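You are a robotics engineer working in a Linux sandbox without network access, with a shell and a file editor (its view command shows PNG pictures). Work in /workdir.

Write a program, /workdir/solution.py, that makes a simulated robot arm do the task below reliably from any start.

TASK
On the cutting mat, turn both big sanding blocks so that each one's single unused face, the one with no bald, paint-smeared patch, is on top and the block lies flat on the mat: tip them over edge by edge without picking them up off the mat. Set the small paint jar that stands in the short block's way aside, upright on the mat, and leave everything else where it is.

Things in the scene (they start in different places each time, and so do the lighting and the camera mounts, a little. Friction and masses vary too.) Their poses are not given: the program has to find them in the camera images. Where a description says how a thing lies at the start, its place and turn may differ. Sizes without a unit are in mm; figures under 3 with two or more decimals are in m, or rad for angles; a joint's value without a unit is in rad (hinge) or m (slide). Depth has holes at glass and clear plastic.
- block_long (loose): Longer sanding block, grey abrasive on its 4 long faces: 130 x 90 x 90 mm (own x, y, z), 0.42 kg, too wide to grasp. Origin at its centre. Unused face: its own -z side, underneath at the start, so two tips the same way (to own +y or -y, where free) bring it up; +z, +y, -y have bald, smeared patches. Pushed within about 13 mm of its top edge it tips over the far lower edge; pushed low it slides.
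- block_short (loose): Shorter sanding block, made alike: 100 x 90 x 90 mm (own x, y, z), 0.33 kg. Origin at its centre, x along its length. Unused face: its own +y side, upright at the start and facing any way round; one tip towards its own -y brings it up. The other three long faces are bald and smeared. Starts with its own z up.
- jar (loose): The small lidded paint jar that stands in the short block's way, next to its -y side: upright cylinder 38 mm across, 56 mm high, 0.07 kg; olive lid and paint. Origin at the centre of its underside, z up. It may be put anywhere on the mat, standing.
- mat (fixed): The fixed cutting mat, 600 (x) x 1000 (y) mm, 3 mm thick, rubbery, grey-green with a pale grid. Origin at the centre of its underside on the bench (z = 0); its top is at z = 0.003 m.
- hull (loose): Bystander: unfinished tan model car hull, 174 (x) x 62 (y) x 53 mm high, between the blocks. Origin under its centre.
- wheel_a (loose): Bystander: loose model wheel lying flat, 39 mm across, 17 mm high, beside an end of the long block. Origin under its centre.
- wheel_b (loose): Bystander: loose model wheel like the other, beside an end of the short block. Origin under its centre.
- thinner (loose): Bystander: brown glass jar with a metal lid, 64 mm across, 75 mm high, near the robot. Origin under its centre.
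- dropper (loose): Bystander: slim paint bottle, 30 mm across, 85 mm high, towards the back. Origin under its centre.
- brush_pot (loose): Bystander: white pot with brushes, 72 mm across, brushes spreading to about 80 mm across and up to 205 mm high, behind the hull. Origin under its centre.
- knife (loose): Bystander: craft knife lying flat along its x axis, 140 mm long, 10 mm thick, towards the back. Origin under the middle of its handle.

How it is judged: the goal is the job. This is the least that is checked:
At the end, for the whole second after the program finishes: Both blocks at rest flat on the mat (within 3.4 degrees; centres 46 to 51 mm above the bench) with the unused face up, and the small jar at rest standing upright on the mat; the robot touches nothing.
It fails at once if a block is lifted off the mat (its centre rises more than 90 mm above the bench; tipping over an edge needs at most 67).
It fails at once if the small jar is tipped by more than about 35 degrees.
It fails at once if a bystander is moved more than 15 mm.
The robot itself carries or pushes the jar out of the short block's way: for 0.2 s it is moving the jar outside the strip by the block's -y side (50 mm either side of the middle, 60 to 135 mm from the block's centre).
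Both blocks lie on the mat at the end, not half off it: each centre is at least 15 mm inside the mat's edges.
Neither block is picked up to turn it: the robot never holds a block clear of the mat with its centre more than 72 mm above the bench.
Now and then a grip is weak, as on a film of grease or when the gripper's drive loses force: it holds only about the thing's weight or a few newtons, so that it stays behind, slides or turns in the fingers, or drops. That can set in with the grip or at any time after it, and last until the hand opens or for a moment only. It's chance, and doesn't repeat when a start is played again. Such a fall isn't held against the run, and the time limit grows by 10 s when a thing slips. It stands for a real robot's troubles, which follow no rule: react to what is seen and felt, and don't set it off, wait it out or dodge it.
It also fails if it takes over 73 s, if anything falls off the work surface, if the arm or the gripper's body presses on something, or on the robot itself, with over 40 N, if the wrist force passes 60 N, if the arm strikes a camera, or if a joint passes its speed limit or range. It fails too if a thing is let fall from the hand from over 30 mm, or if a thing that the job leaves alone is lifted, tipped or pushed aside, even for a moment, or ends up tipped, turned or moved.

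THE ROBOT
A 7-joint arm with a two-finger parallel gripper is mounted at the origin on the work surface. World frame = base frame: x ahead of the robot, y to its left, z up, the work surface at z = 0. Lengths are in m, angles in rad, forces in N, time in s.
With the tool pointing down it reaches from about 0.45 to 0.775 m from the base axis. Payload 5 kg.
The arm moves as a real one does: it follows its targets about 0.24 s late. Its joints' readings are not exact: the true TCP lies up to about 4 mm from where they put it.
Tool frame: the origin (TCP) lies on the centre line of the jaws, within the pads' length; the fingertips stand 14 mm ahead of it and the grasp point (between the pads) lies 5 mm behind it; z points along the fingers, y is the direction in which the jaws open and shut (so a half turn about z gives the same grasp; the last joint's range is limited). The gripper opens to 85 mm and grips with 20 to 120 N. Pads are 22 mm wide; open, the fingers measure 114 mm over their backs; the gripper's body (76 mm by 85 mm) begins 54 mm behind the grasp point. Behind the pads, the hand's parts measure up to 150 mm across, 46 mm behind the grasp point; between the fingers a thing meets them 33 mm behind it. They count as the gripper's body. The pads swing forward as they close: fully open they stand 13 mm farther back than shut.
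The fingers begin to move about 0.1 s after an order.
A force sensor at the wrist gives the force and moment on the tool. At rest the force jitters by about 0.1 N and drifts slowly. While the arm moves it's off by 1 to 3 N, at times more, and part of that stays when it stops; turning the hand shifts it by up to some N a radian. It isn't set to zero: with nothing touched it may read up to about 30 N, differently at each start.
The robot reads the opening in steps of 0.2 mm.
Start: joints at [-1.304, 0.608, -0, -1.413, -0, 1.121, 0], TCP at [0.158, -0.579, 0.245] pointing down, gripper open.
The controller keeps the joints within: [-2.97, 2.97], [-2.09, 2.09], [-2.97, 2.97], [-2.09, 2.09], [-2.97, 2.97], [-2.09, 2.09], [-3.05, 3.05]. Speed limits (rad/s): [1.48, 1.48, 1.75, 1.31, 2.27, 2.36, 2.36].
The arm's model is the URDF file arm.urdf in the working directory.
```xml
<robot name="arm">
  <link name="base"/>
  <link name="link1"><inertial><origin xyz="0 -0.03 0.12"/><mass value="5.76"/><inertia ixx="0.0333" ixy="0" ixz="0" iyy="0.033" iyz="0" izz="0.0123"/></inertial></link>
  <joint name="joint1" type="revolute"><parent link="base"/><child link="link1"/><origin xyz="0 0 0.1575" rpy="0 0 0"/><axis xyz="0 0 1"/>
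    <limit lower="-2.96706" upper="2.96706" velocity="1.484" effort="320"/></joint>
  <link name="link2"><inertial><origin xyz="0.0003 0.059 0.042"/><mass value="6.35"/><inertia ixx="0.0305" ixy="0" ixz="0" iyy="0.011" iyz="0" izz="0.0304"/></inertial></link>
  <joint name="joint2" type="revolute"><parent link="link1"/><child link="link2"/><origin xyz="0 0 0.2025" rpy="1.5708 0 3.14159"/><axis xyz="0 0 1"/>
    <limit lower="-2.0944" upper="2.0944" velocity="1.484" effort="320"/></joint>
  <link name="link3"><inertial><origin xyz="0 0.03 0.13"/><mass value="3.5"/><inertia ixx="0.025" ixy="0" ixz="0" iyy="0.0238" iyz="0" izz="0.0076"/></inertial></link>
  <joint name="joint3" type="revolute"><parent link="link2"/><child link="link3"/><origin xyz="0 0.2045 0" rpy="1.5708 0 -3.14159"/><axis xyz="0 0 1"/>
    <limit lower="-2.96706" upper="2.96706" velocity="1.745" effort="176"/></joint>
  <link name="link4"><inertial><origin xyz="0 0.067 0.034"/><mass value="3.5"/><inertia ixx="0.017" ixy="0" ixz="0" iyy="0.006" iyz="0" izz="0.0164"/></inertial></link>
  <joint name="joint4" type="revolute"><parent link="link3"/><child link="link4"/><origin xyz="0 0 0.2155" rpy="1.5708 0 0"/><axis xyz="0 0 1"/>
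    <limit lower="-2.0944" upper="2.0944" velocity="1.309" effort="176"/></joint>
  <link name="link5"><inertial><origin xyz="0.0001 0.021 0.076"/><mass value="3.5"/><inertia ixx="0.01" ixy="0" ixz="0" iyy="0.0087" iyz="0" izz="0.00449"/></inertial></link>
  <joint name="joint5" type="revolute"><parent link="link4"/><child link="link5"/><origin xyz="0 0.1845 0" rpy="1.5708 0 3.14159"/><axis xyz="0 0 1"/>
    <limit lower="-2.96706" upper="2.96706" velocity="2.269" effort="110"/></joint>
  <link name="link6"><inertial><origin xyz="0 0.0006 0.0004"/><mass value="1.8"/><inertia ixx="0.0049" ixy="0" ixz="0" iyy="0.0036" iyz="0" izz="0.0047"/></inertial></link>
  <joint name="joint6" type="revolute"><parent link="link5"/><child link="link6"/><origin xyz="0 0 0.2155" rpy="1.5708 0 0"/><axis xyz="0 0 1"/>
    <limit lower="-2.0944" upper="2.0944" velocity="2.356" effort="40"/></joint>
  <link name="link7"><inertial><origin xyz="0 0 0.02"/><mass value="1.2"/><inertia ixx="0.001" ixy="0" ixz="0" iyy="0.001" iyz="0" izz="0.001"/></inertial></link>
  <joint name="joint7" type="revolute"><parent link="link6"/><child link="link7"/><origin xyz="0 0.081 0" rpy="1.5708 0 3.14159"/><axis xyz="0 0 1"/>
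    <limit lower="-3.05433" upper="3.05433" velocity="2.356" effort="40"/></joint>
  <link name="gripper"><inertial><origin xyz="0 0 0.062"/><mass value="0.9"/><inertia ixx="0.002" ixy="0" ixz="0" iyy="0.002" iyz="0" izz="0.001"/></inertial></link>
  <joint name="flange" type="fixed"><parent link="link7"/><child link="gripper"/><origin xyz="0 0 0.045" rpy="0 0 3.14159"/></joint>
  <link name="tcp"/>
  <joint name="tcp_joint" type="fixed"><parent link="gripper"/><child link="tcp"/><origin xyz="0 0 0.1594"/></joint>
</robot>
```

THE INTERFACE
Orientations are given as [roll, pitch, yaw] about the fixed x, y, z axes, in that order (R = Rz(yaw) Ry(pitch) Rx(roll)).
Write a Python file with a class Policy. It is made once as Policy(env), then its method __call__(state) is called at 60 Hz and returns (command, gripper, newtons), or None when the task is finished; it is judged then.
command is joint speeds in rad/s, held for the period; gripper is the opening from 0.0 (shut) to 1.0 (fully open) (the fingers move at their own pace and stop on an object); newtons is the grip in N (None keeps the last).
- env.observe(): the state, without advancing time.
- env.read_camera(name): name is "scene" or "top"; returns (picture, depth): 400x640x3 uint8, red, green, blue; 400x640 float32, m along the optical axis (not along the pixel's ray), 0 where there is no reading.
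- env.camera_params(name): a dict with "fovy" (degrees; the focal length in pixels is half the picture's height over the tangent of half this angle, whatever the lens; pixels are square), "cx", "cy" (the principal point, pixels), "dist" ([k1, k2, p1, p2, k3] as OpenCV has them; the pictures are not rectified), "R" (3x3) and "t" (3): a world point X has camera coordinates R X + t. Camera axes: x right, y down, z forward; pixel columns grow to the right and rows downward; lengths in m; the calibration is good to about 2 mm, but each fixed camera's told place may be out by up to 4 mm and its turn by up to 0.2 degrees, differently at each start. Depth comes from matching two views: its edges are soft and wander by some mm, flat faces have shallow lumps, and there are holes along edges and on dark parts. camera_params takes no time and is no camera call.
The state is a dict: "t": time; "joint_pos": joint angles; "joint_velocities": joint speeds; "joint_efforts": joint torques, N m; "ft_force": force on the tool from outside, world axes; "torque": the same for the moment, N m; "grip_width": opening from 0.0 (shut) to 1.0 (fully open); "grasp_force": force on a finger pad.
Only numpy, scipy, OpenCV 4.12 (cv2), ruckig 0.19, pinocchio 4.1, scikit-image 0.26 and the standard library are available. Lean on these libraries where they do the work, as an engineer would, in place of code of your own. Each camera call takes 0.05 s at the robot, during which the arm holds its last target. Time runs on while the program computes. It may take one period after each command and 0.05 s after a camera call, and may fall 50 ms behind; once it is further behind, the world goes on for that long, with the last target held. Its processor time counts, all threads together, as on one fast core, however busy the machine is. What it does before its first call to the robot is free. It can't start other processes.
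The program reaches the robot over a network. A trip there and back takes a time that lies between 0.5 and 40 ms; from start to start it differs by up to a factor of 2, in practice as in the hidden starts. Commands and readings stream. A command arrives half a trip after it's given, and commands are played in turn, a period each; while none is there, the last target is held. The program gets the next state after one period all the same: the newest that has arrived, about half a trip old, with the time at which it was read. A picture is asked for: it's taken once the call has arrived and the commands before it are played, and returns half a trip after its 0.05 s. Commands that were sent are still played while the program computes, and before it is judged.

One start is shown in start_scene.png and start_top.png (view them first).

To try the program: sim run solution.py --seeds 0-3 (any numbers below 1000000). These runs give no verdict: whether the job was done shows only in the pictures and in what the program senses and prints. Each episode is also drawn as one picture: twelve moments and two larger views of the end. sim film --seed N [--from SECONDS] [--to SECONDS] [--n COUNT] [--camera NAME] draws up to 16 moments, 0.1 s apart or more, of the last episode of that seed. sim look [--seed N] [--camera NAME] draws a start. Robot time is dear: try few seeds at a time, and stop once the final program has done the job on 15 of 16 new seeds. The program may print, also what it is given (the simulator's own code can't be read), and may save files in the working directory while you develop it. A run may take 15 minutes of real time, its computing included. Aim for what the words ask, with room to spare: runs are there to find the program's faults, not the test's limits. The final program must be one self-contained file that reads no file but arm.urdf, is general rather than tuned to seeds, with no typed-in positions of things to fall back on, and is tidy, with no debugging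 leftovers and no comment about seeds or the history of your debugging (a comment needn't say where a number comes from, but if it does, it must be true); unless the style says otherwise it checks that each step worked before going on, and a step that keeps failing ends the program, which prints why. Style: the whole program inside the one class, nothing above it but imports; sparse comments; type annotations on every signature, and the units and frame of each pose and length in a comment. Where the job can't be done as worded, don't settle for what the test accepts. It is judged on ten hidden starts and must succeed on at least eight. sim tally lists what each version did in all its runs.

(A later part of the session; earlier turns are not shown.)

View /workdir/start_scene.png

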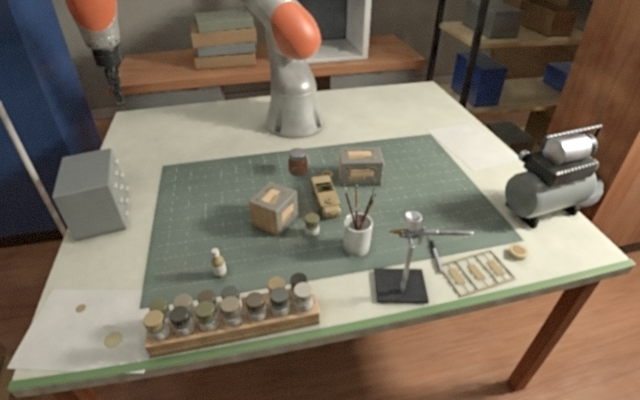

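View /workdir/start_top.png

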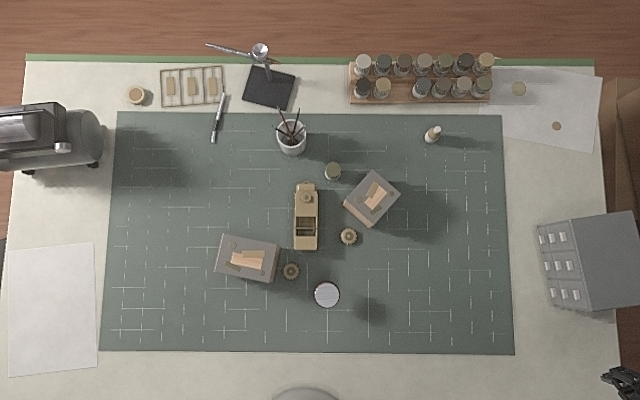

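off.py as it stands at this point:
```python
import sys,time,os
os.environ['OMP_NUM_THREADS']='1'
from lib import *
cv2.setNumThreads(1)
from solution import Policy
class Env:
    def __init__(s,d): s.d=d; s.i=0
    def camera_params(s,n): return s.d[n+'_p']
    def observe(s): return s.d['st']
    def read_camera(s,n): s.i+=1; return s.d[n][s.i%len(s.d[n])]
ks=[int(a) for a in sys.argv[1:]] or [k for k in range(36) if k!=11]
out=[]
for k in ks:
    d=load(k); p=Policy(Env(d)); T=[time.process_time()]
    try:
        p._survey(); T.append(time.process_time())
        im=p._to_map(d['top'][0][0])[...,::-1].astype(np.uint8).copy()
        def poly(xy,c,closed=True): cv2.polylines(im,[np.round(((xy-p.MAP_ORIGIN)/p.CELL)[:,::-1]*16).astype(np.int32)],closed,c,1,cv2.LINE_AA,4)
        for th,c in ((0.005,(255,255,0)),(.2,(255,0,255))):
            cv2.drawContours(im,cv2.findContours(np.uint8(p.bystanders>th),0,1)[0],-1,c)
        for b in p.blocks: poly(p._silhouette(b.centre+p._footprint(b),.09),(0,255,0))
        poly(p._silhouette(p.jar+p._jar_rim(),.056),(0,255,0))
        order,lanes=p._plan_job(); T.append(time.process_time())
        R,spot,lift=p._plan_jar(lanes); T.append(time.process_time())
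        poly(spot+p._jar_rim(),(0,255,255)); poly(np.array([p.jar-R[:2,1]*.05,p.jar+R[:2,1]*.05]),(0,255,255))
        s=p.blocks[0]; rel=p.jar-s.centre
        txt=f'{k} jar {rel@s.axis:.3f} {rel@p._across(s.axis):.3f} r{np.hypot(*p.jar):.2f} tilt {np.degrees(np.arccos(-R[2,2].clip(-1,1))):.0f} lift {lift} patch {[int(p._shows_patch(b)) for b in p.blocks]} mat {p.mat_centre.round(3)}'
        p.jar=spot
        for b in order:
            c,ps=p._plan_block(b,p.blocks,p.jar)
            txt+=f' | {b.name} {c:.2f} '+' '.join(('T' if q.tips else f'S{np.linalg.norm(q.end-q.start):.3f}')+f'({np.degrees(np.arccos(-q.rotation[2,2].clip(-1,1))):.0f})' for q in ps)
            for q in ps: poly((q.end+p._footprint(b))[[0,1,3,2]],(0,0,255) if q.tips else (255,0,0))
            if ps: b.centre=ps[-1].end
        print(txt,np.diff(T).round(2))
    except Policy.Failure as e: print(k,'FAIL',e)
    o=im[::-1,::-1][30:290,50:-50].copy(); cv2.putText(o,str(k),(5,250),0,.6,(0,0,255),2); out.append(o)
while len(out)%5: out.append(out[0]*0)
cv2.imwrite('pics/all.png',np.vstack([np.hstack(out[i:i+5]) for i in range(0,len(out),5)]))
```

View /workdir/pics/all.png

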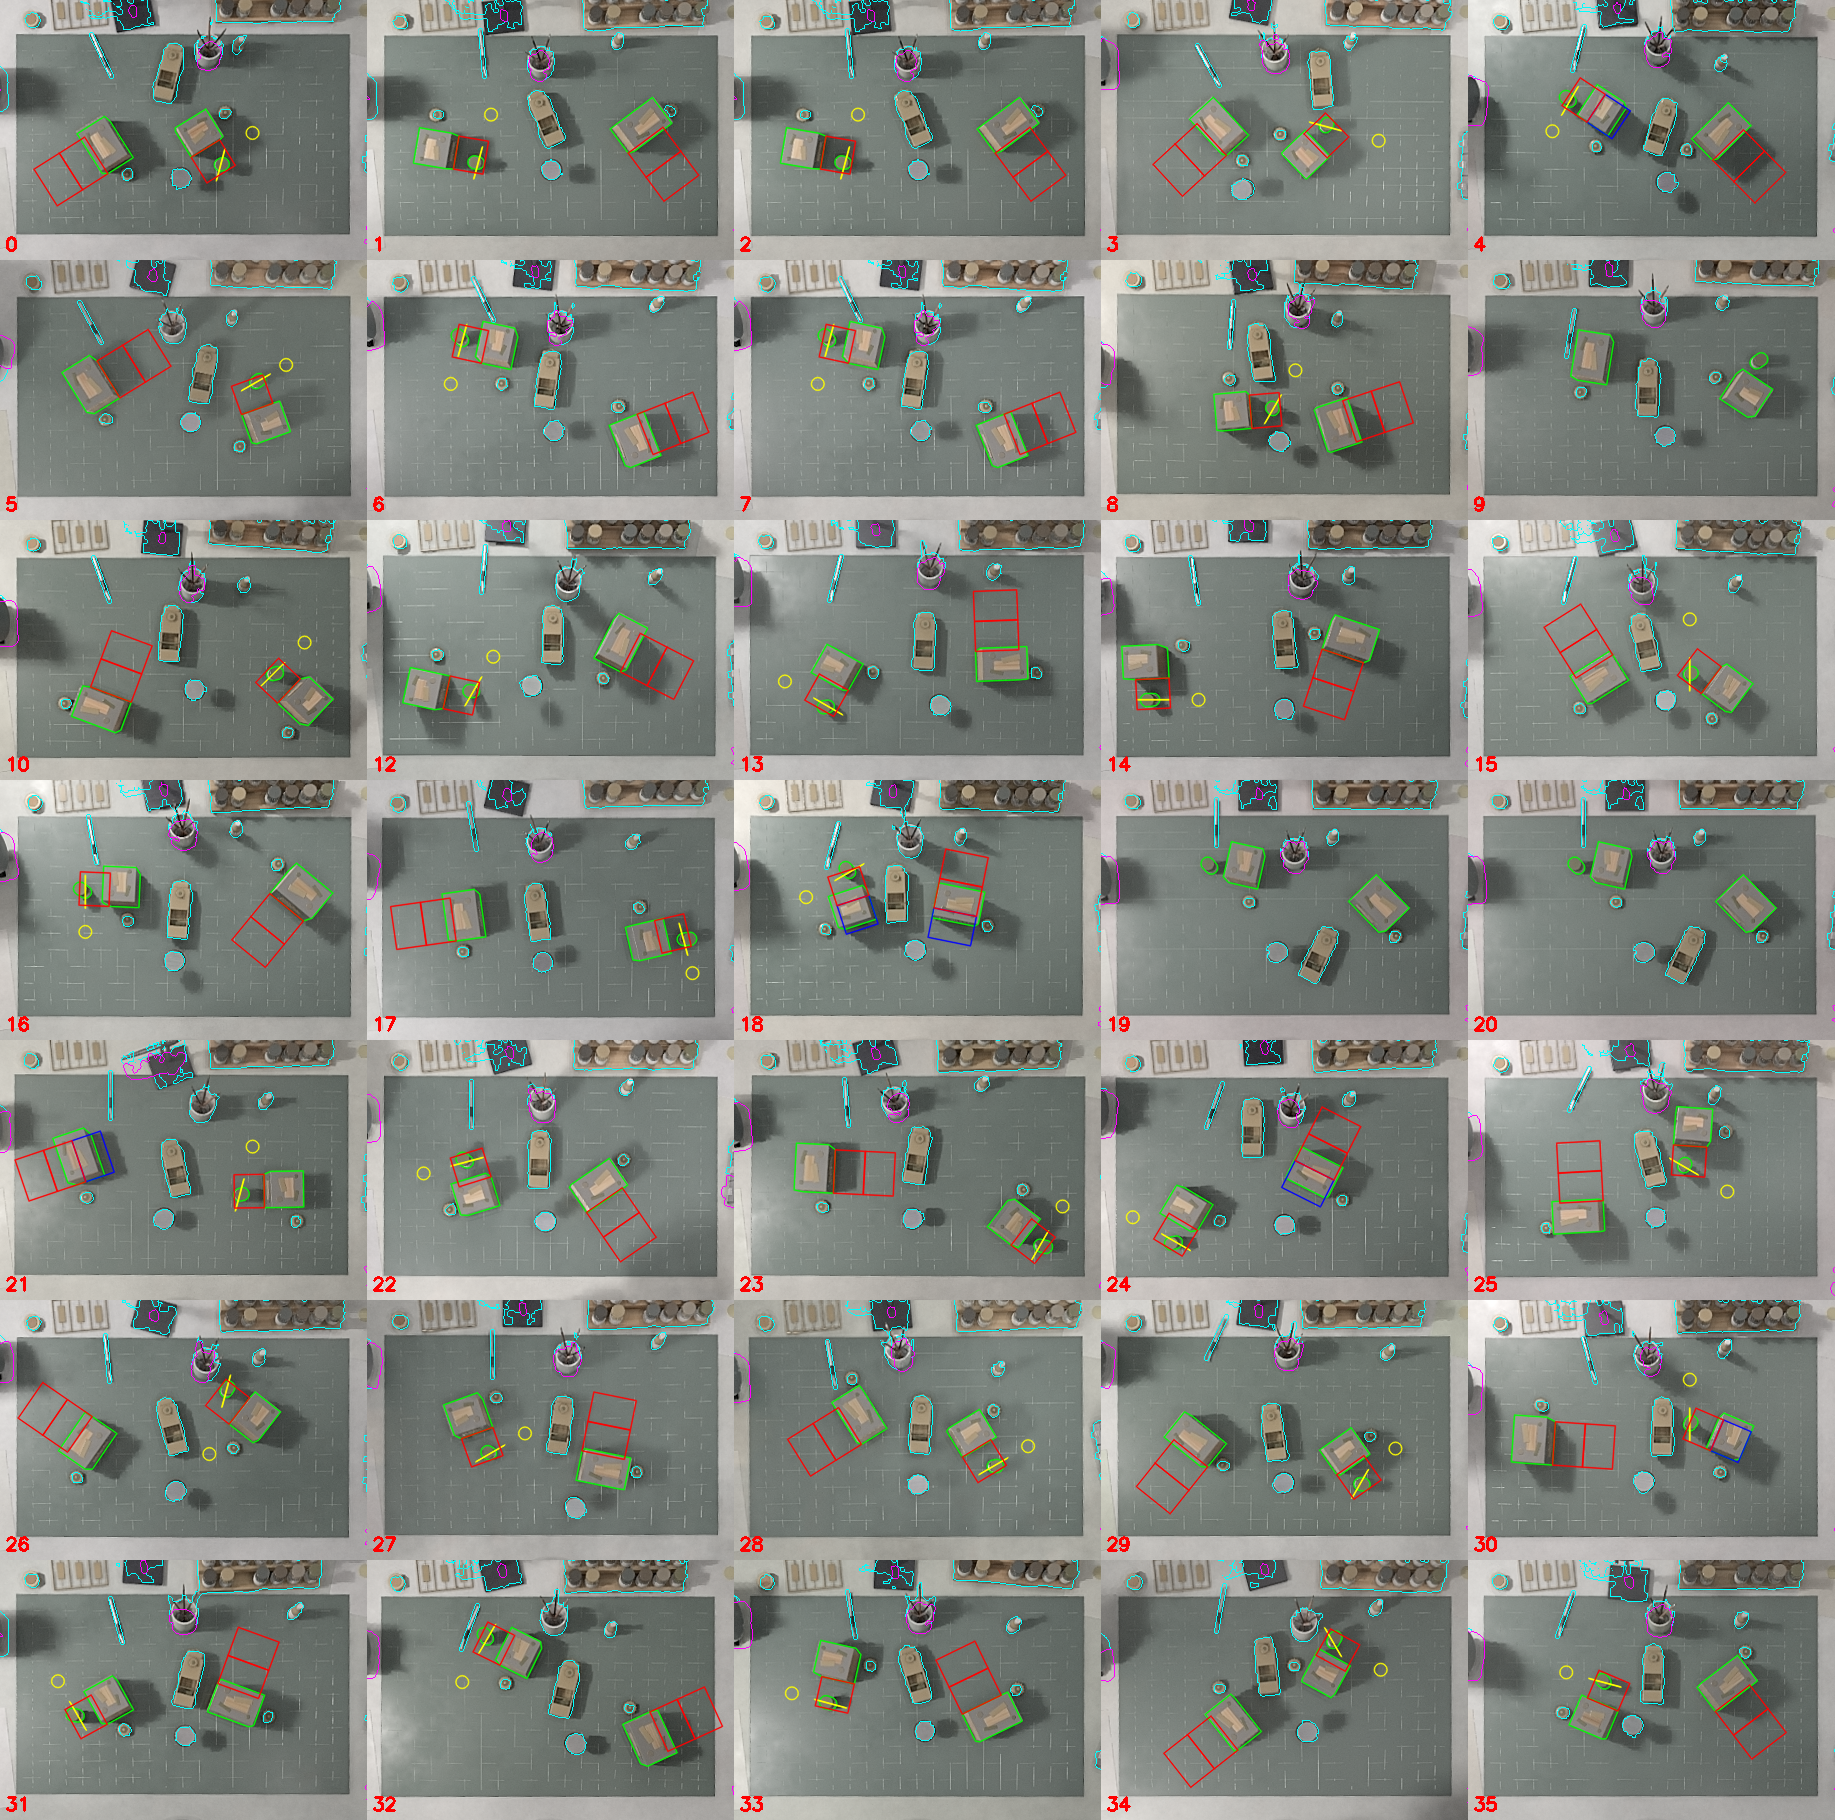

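```bash
cd /workdir; cat > o2.py <<'E'
exec(open('off.py').read().split('ks=')[0])
from scipy import ndimage as ni
rows=[]
for k in [k for k in range(36) if k!=11]:
    d=load(k); p=Policy(Env(d)); p._look()
    g=p.green; X,Y=p.cells[...,0],p.cells[...,1]
    def edge(prof,co):
        gr=np.abs(np.gradient(prof)); i=gr.argmax(); s=slice(max(i-3,0),i+4); return (gr[s]*co[s]).sum()/gr[s].sum()
    xs,ys=X[:,0],Y[0]
    px=np.median(g[:,abs(ys)<.45],1); py=np.median(g[abs(xs-.5)<.25],0)
    e=[edge(px[abs(xs-a)<.025],xs[abs(xs-a)<.025]) for a in (.2,.8)]+[edge(py[abs(ys-a)<.025],ys[abs(ys-a)<.025]) for a in (-.5,.5)]
    D=np.array([f[1] for f in d['top']]); n=(D>0).sum(0); z=p.eye[2]+p.rays[...,2]*D.sum(0)/np.maximum(n,1)
    m=(p._sample(g,p.ground)>-.008)&(abs(z)<.02)&(abs(p.ground-[.5,0])<[.29,.49]).all(-1)
    pl=np.linalg.lstsq(np.c_[p.ground[m]-[.5,0],np.ones(m.sum())],z[m]-.003,rcond=None)[0]
    bench=np.percentile(g[(abs(X-.17)<.015)&(abs(Y)>.15)&(abs(Y)<.4)],[50,99])
    pm=(abs(p.ground-[.7,0])<[.2,.12]).all(-1)
    r=np.r_[(e[0]+e[1])/2-.5,(e[2]+e[3])/2,e[1]-e[0]-.6,e[3]-e[2]-1,pl]*1000; rows.append(r)
    print(k,r.round(1),bench.round(3),np.percentile(g[m],1).round(3))
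R=np.array(rows); print(R.mean(0),R.std(0)); print(np.corrcoef(R.T).round(2))
E
python o2.py
cat > o3.py <<'E'
exec(open('off.py').read().split('ks=')[0])
out=[]
for k in (5,12,18,19,21,34):
    d=load(k); p=Policy(Env(d)); p._survey()
    h=cv2.applyColorMap(np.clip(p.bystanders/.25*255,0,255).astype(np.uint8),cv2.COLORMAP_TURBO)[::-1,::-1]
    z=cv2.applyColorMap(np.clip(p.z/.25*255,0,255).astype(np.uint8),cv2.COLORMAP_TURBO)
    out.append(np.hstack([h,z[40:340]]))
    print(k,p.bystanders[:,:40].max(),p.bystanders[100:,:50].max(),p.bystanders[:,-50:].max())
cv2.imwrite('pics/all.png',np.vstack(out))
E
python o3.py
```

View /workdir/pics/all.png

```text
5 0.32442644 0.16290262 0.27252176
12 0.31125668 0.16346751 0.2720814
18 0.3034474 0.16334383 0.2711702
19 0.32850102 0.16273288 0.27250248
21 0.30816028 0.16239713 0.26986653
34 0.33283022 0.16359253 0.2732993
Traceback (most recent call last):
  File "/workdir/o2.py", line 18, in <module>
    print(k,r.round(1),bench.round(3),np.percentile(g[m],1).round(3))
                                                    ~^^^
IndexError: boolean index did not match indexed array along axis 0; size of axis is 300 but size of corresponding boolean axis is 400
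```

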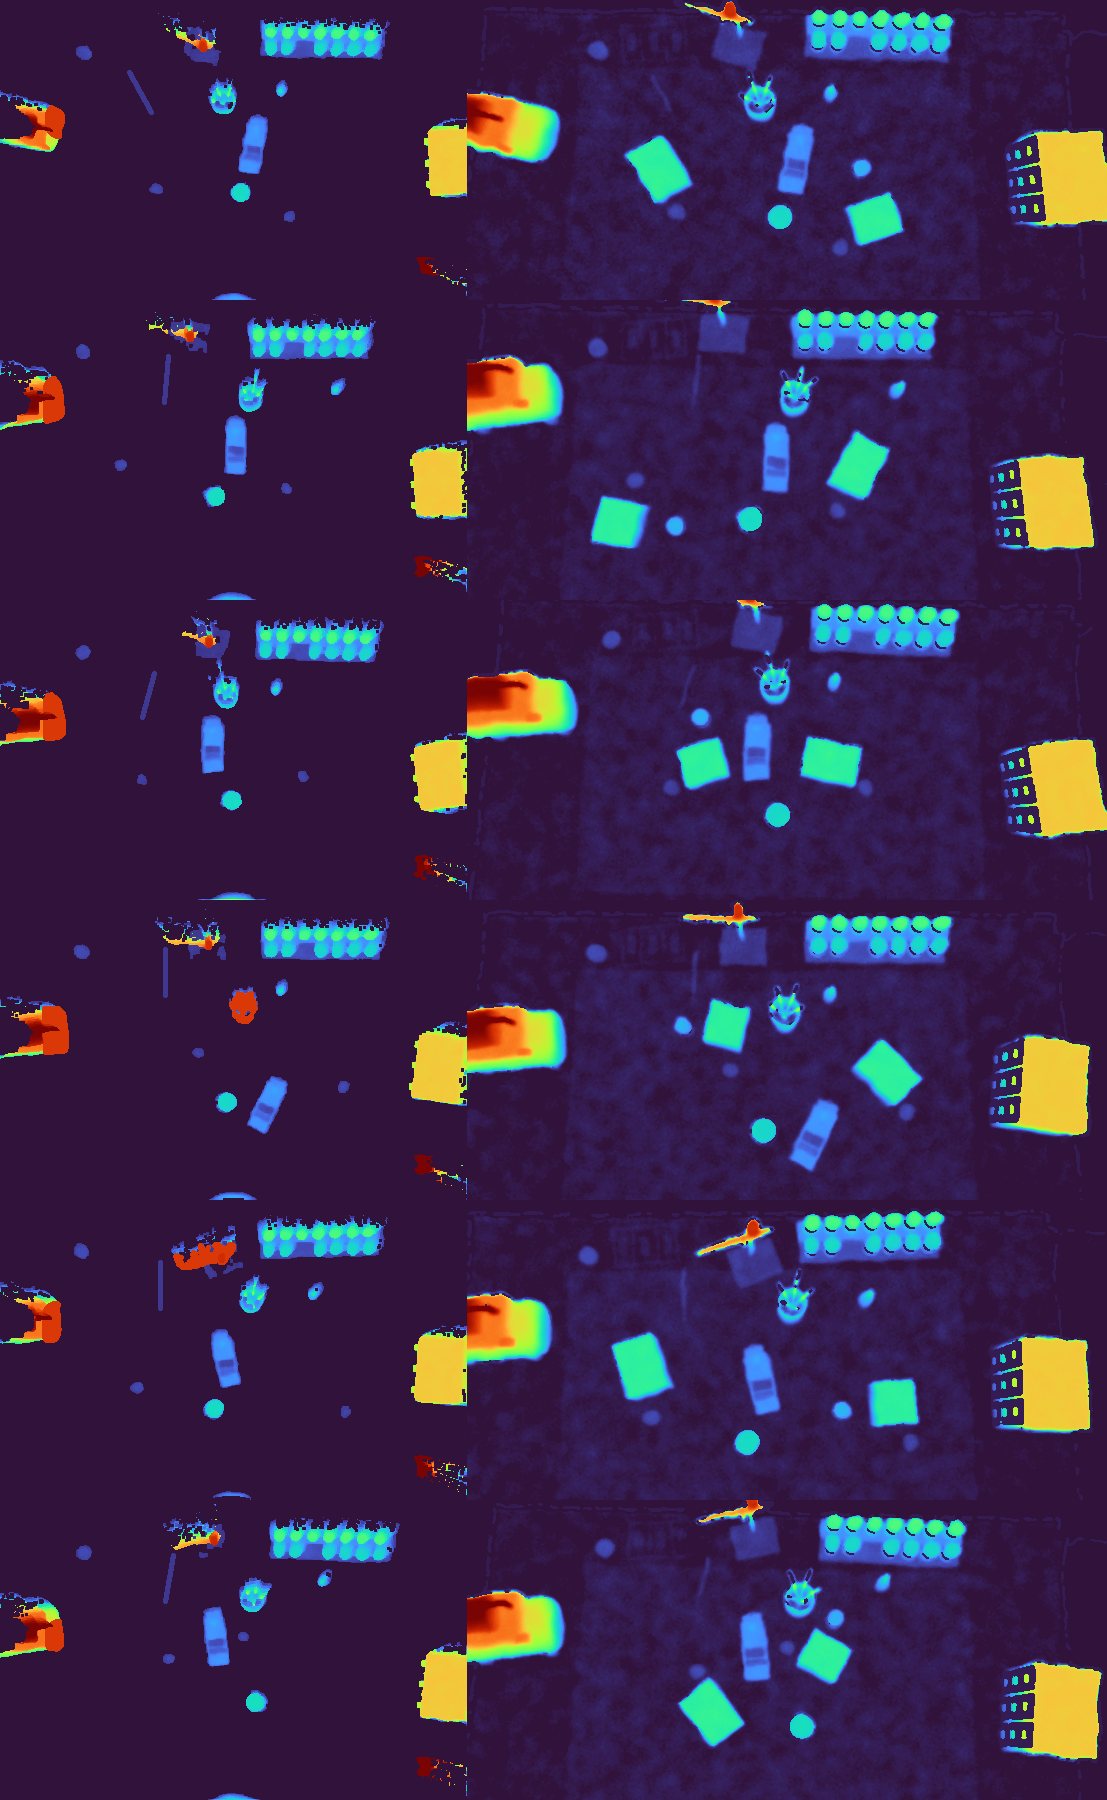

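```bash
cd /workdir; sed -i 's/np.percentile(g\[m\],1)/np.percentile(p._sample(g,p.ground)[m],1)/' o2.py; python o2.py
```

```text
0 [ 5.4  0.7 -1.4 -1.3  2.9  0.   2.1] [-0.026 -0.025] -0.006
1 [ 0.6 -2.6 -1.5 -0.7  0.5 -2.3  0.4] [-0.028 -0.027] -0.005
2 [-2.7  7.9 -2.9 -3.9 -0.4  3.9 -1.9] [-0.026 -0.025] -0.006
3 [ 3.6  1.5 -1.3 -1.   0.7  1.4  6.8] [-0.025 -0.024] -0.006
4 [-0.8  0.8 -2.6 -2.5  0.   0.5  0.4] [-0.027 -0.026] -0.007
5 [-1.7 -2.1 -2.4 -1.5  0.4 -3.4  2.2] [-0.025 -0.024] -0.006
6 [-1.5 -1.5 -2.7 -3.1  2.6 -1.3 -0.7] [-0.025 -0.024] -0.007
7 [ 0.3 -1.2 -2.2 -2.3  0.4  0.6  2.1] [-0.025 -0.024] -0.005
8 [ 5.7  1.7 -2.3 -3.4  0.5 -0.5  2. ] [-0.026 -0.025] -0.007
9 [-0.3 -0.3 -4.3 -3.7 -0.1  2.1 -0. ] [-0.027 -0.026] -0.006
10 [-4.9 -0.6 -2.3 -2.3 -2.3 -0.9 -1.8] [-0.027 -0.026] -0.007
12 [ 1.1  2.8 -2.5 -2.7  1.5  2.1 -4.4] [-0.022 -0.021] -0.005
13 [ 2.6  1.1 -0.7 -0.5  2.2 -0.4 -1.9] [-0.024 -0.023] -0.007
14 [-2.3  3.6 -2.1 -1.   0.1 -1.   0.2] [-0.026 -0.025] -0.007
15 [-0.7  3.1 -1.5 -1.8 -1.5  1.7  2.6] [-0.023 -0.022] -0.007
16 [-1.7 -3.8 -2.  -2.3  0.7 -2.2  1.7] [-0.025 -0.024] -0.007
17 [-4.8  5.2 -3.2 -3.5 -1.4  1.3 -0.2] [-0.025 -0.025] -0.007
18 [ 0.5  2.2 -3.8 -4.5  0.9  2.3 -4.3] [-0.033 -0.032] -0.007
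19 [ 2.2  4.  -4.5 -5.6  0.5  1.3  0.8] [-0.035 -0.034] -0.007
20 [-0.2 -3.4 -0.6 -0.5 -1.5 -3.4 -0.2] [-0.025 -0.024] -0.006
21 [ 3.4  5.7 -1.5 -0.6  1.9  2.8  2.6] [-0.024 -0.023] -0.007
22 [-0.9 -1.4 -0.8 -0.5  1.3  1.4  2.2] [-0.026 -0.025] -0.006
23 [ 0.1 -2.5 -2.3 -1.   0.7 -0.2  3.1] [-0.029 -0.028] -0.007
24 [-4.   6.5 -4.3 -4.8 -1.1  2.   0.9] [-0.029 -0.028] -0.007
25 [-3.7  0.5 -5.2 -6.  -1.9  0.1 -5.8] [-0.031 -0.03 ] -0.007
26 [-4.6  0.9 -3.5 -5.2 -0.7  1.8 -1.3] [-0.025 -0.025] -0.007
27 [ 3.4 -3.2 -1.6 -0.9  1.3 -3.4  6.9] [-0.024 -0.023] -0.006
28 [-2.1  3.2 -1.8 -0.9 -0.1  0.7  8.4] [-0.024 -0.023] -0.005
29 [-0.8  0.5 -4.1 -5.4 -1.4  0.  -4.4] [-0.025 -0.024] -0.007
30 [-2.5 -0.5 -2.8 -4.8  0.2  0.4 -5.1] [-0.025 -0.024] -0.007
31 [ 5.7  1.  -1.  -2.1  2.5  1.7 -3.2] [-0.021 -0.021] -0.006
32 [-1.9  6.7 -1.9 -1.  -1.8  2.3  2.8] [-0.025 -0.024] -0.006
33 [-0.8  0.6 -0.1  0.5 -0.4 -0.5  3.3] [-0.021 -0.02 ] -0.007
34 [-1.  -3.  -3.5 -3.7  2.6 -1.2 -6.7] [-0.021 -0.02 ] -0.007
35 [ 0.2  1.1 -1.2  0.1  0.4  1.2  4.3] [-0.025 -0.024] -0.007
[-0.25685572  1.00825226 -2.34888757 -2.40882479  0.2939479   0.31413687
  0.39183516] [2.81111943 2.99215603 1.210969   1.78559231 1.36618601 1.79233028
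 3.50958966]
[[ 1.   -0.11  0.4   0.32  0.65 -0.03  0.24]
 [-0.11  1.   -0.19 -0.19 -0.26  0.76  0.04]
 [ 0.4  -0.19  1.    0.91  0.28 -0.25  0.5 ]
 [ 0.32 -0.19  0.91  1.    0.24 -0.29  0.63]
 [ 0.65 -0.26  0.28  0.24  1.   -0.08  0.01]
 [-0.03  0.76 -0.25 -0.29 -0.08  1.   -0.11]
 [ 0.24  0.04  0.5   0.63  0.01 -0.11  1.  ]]
```

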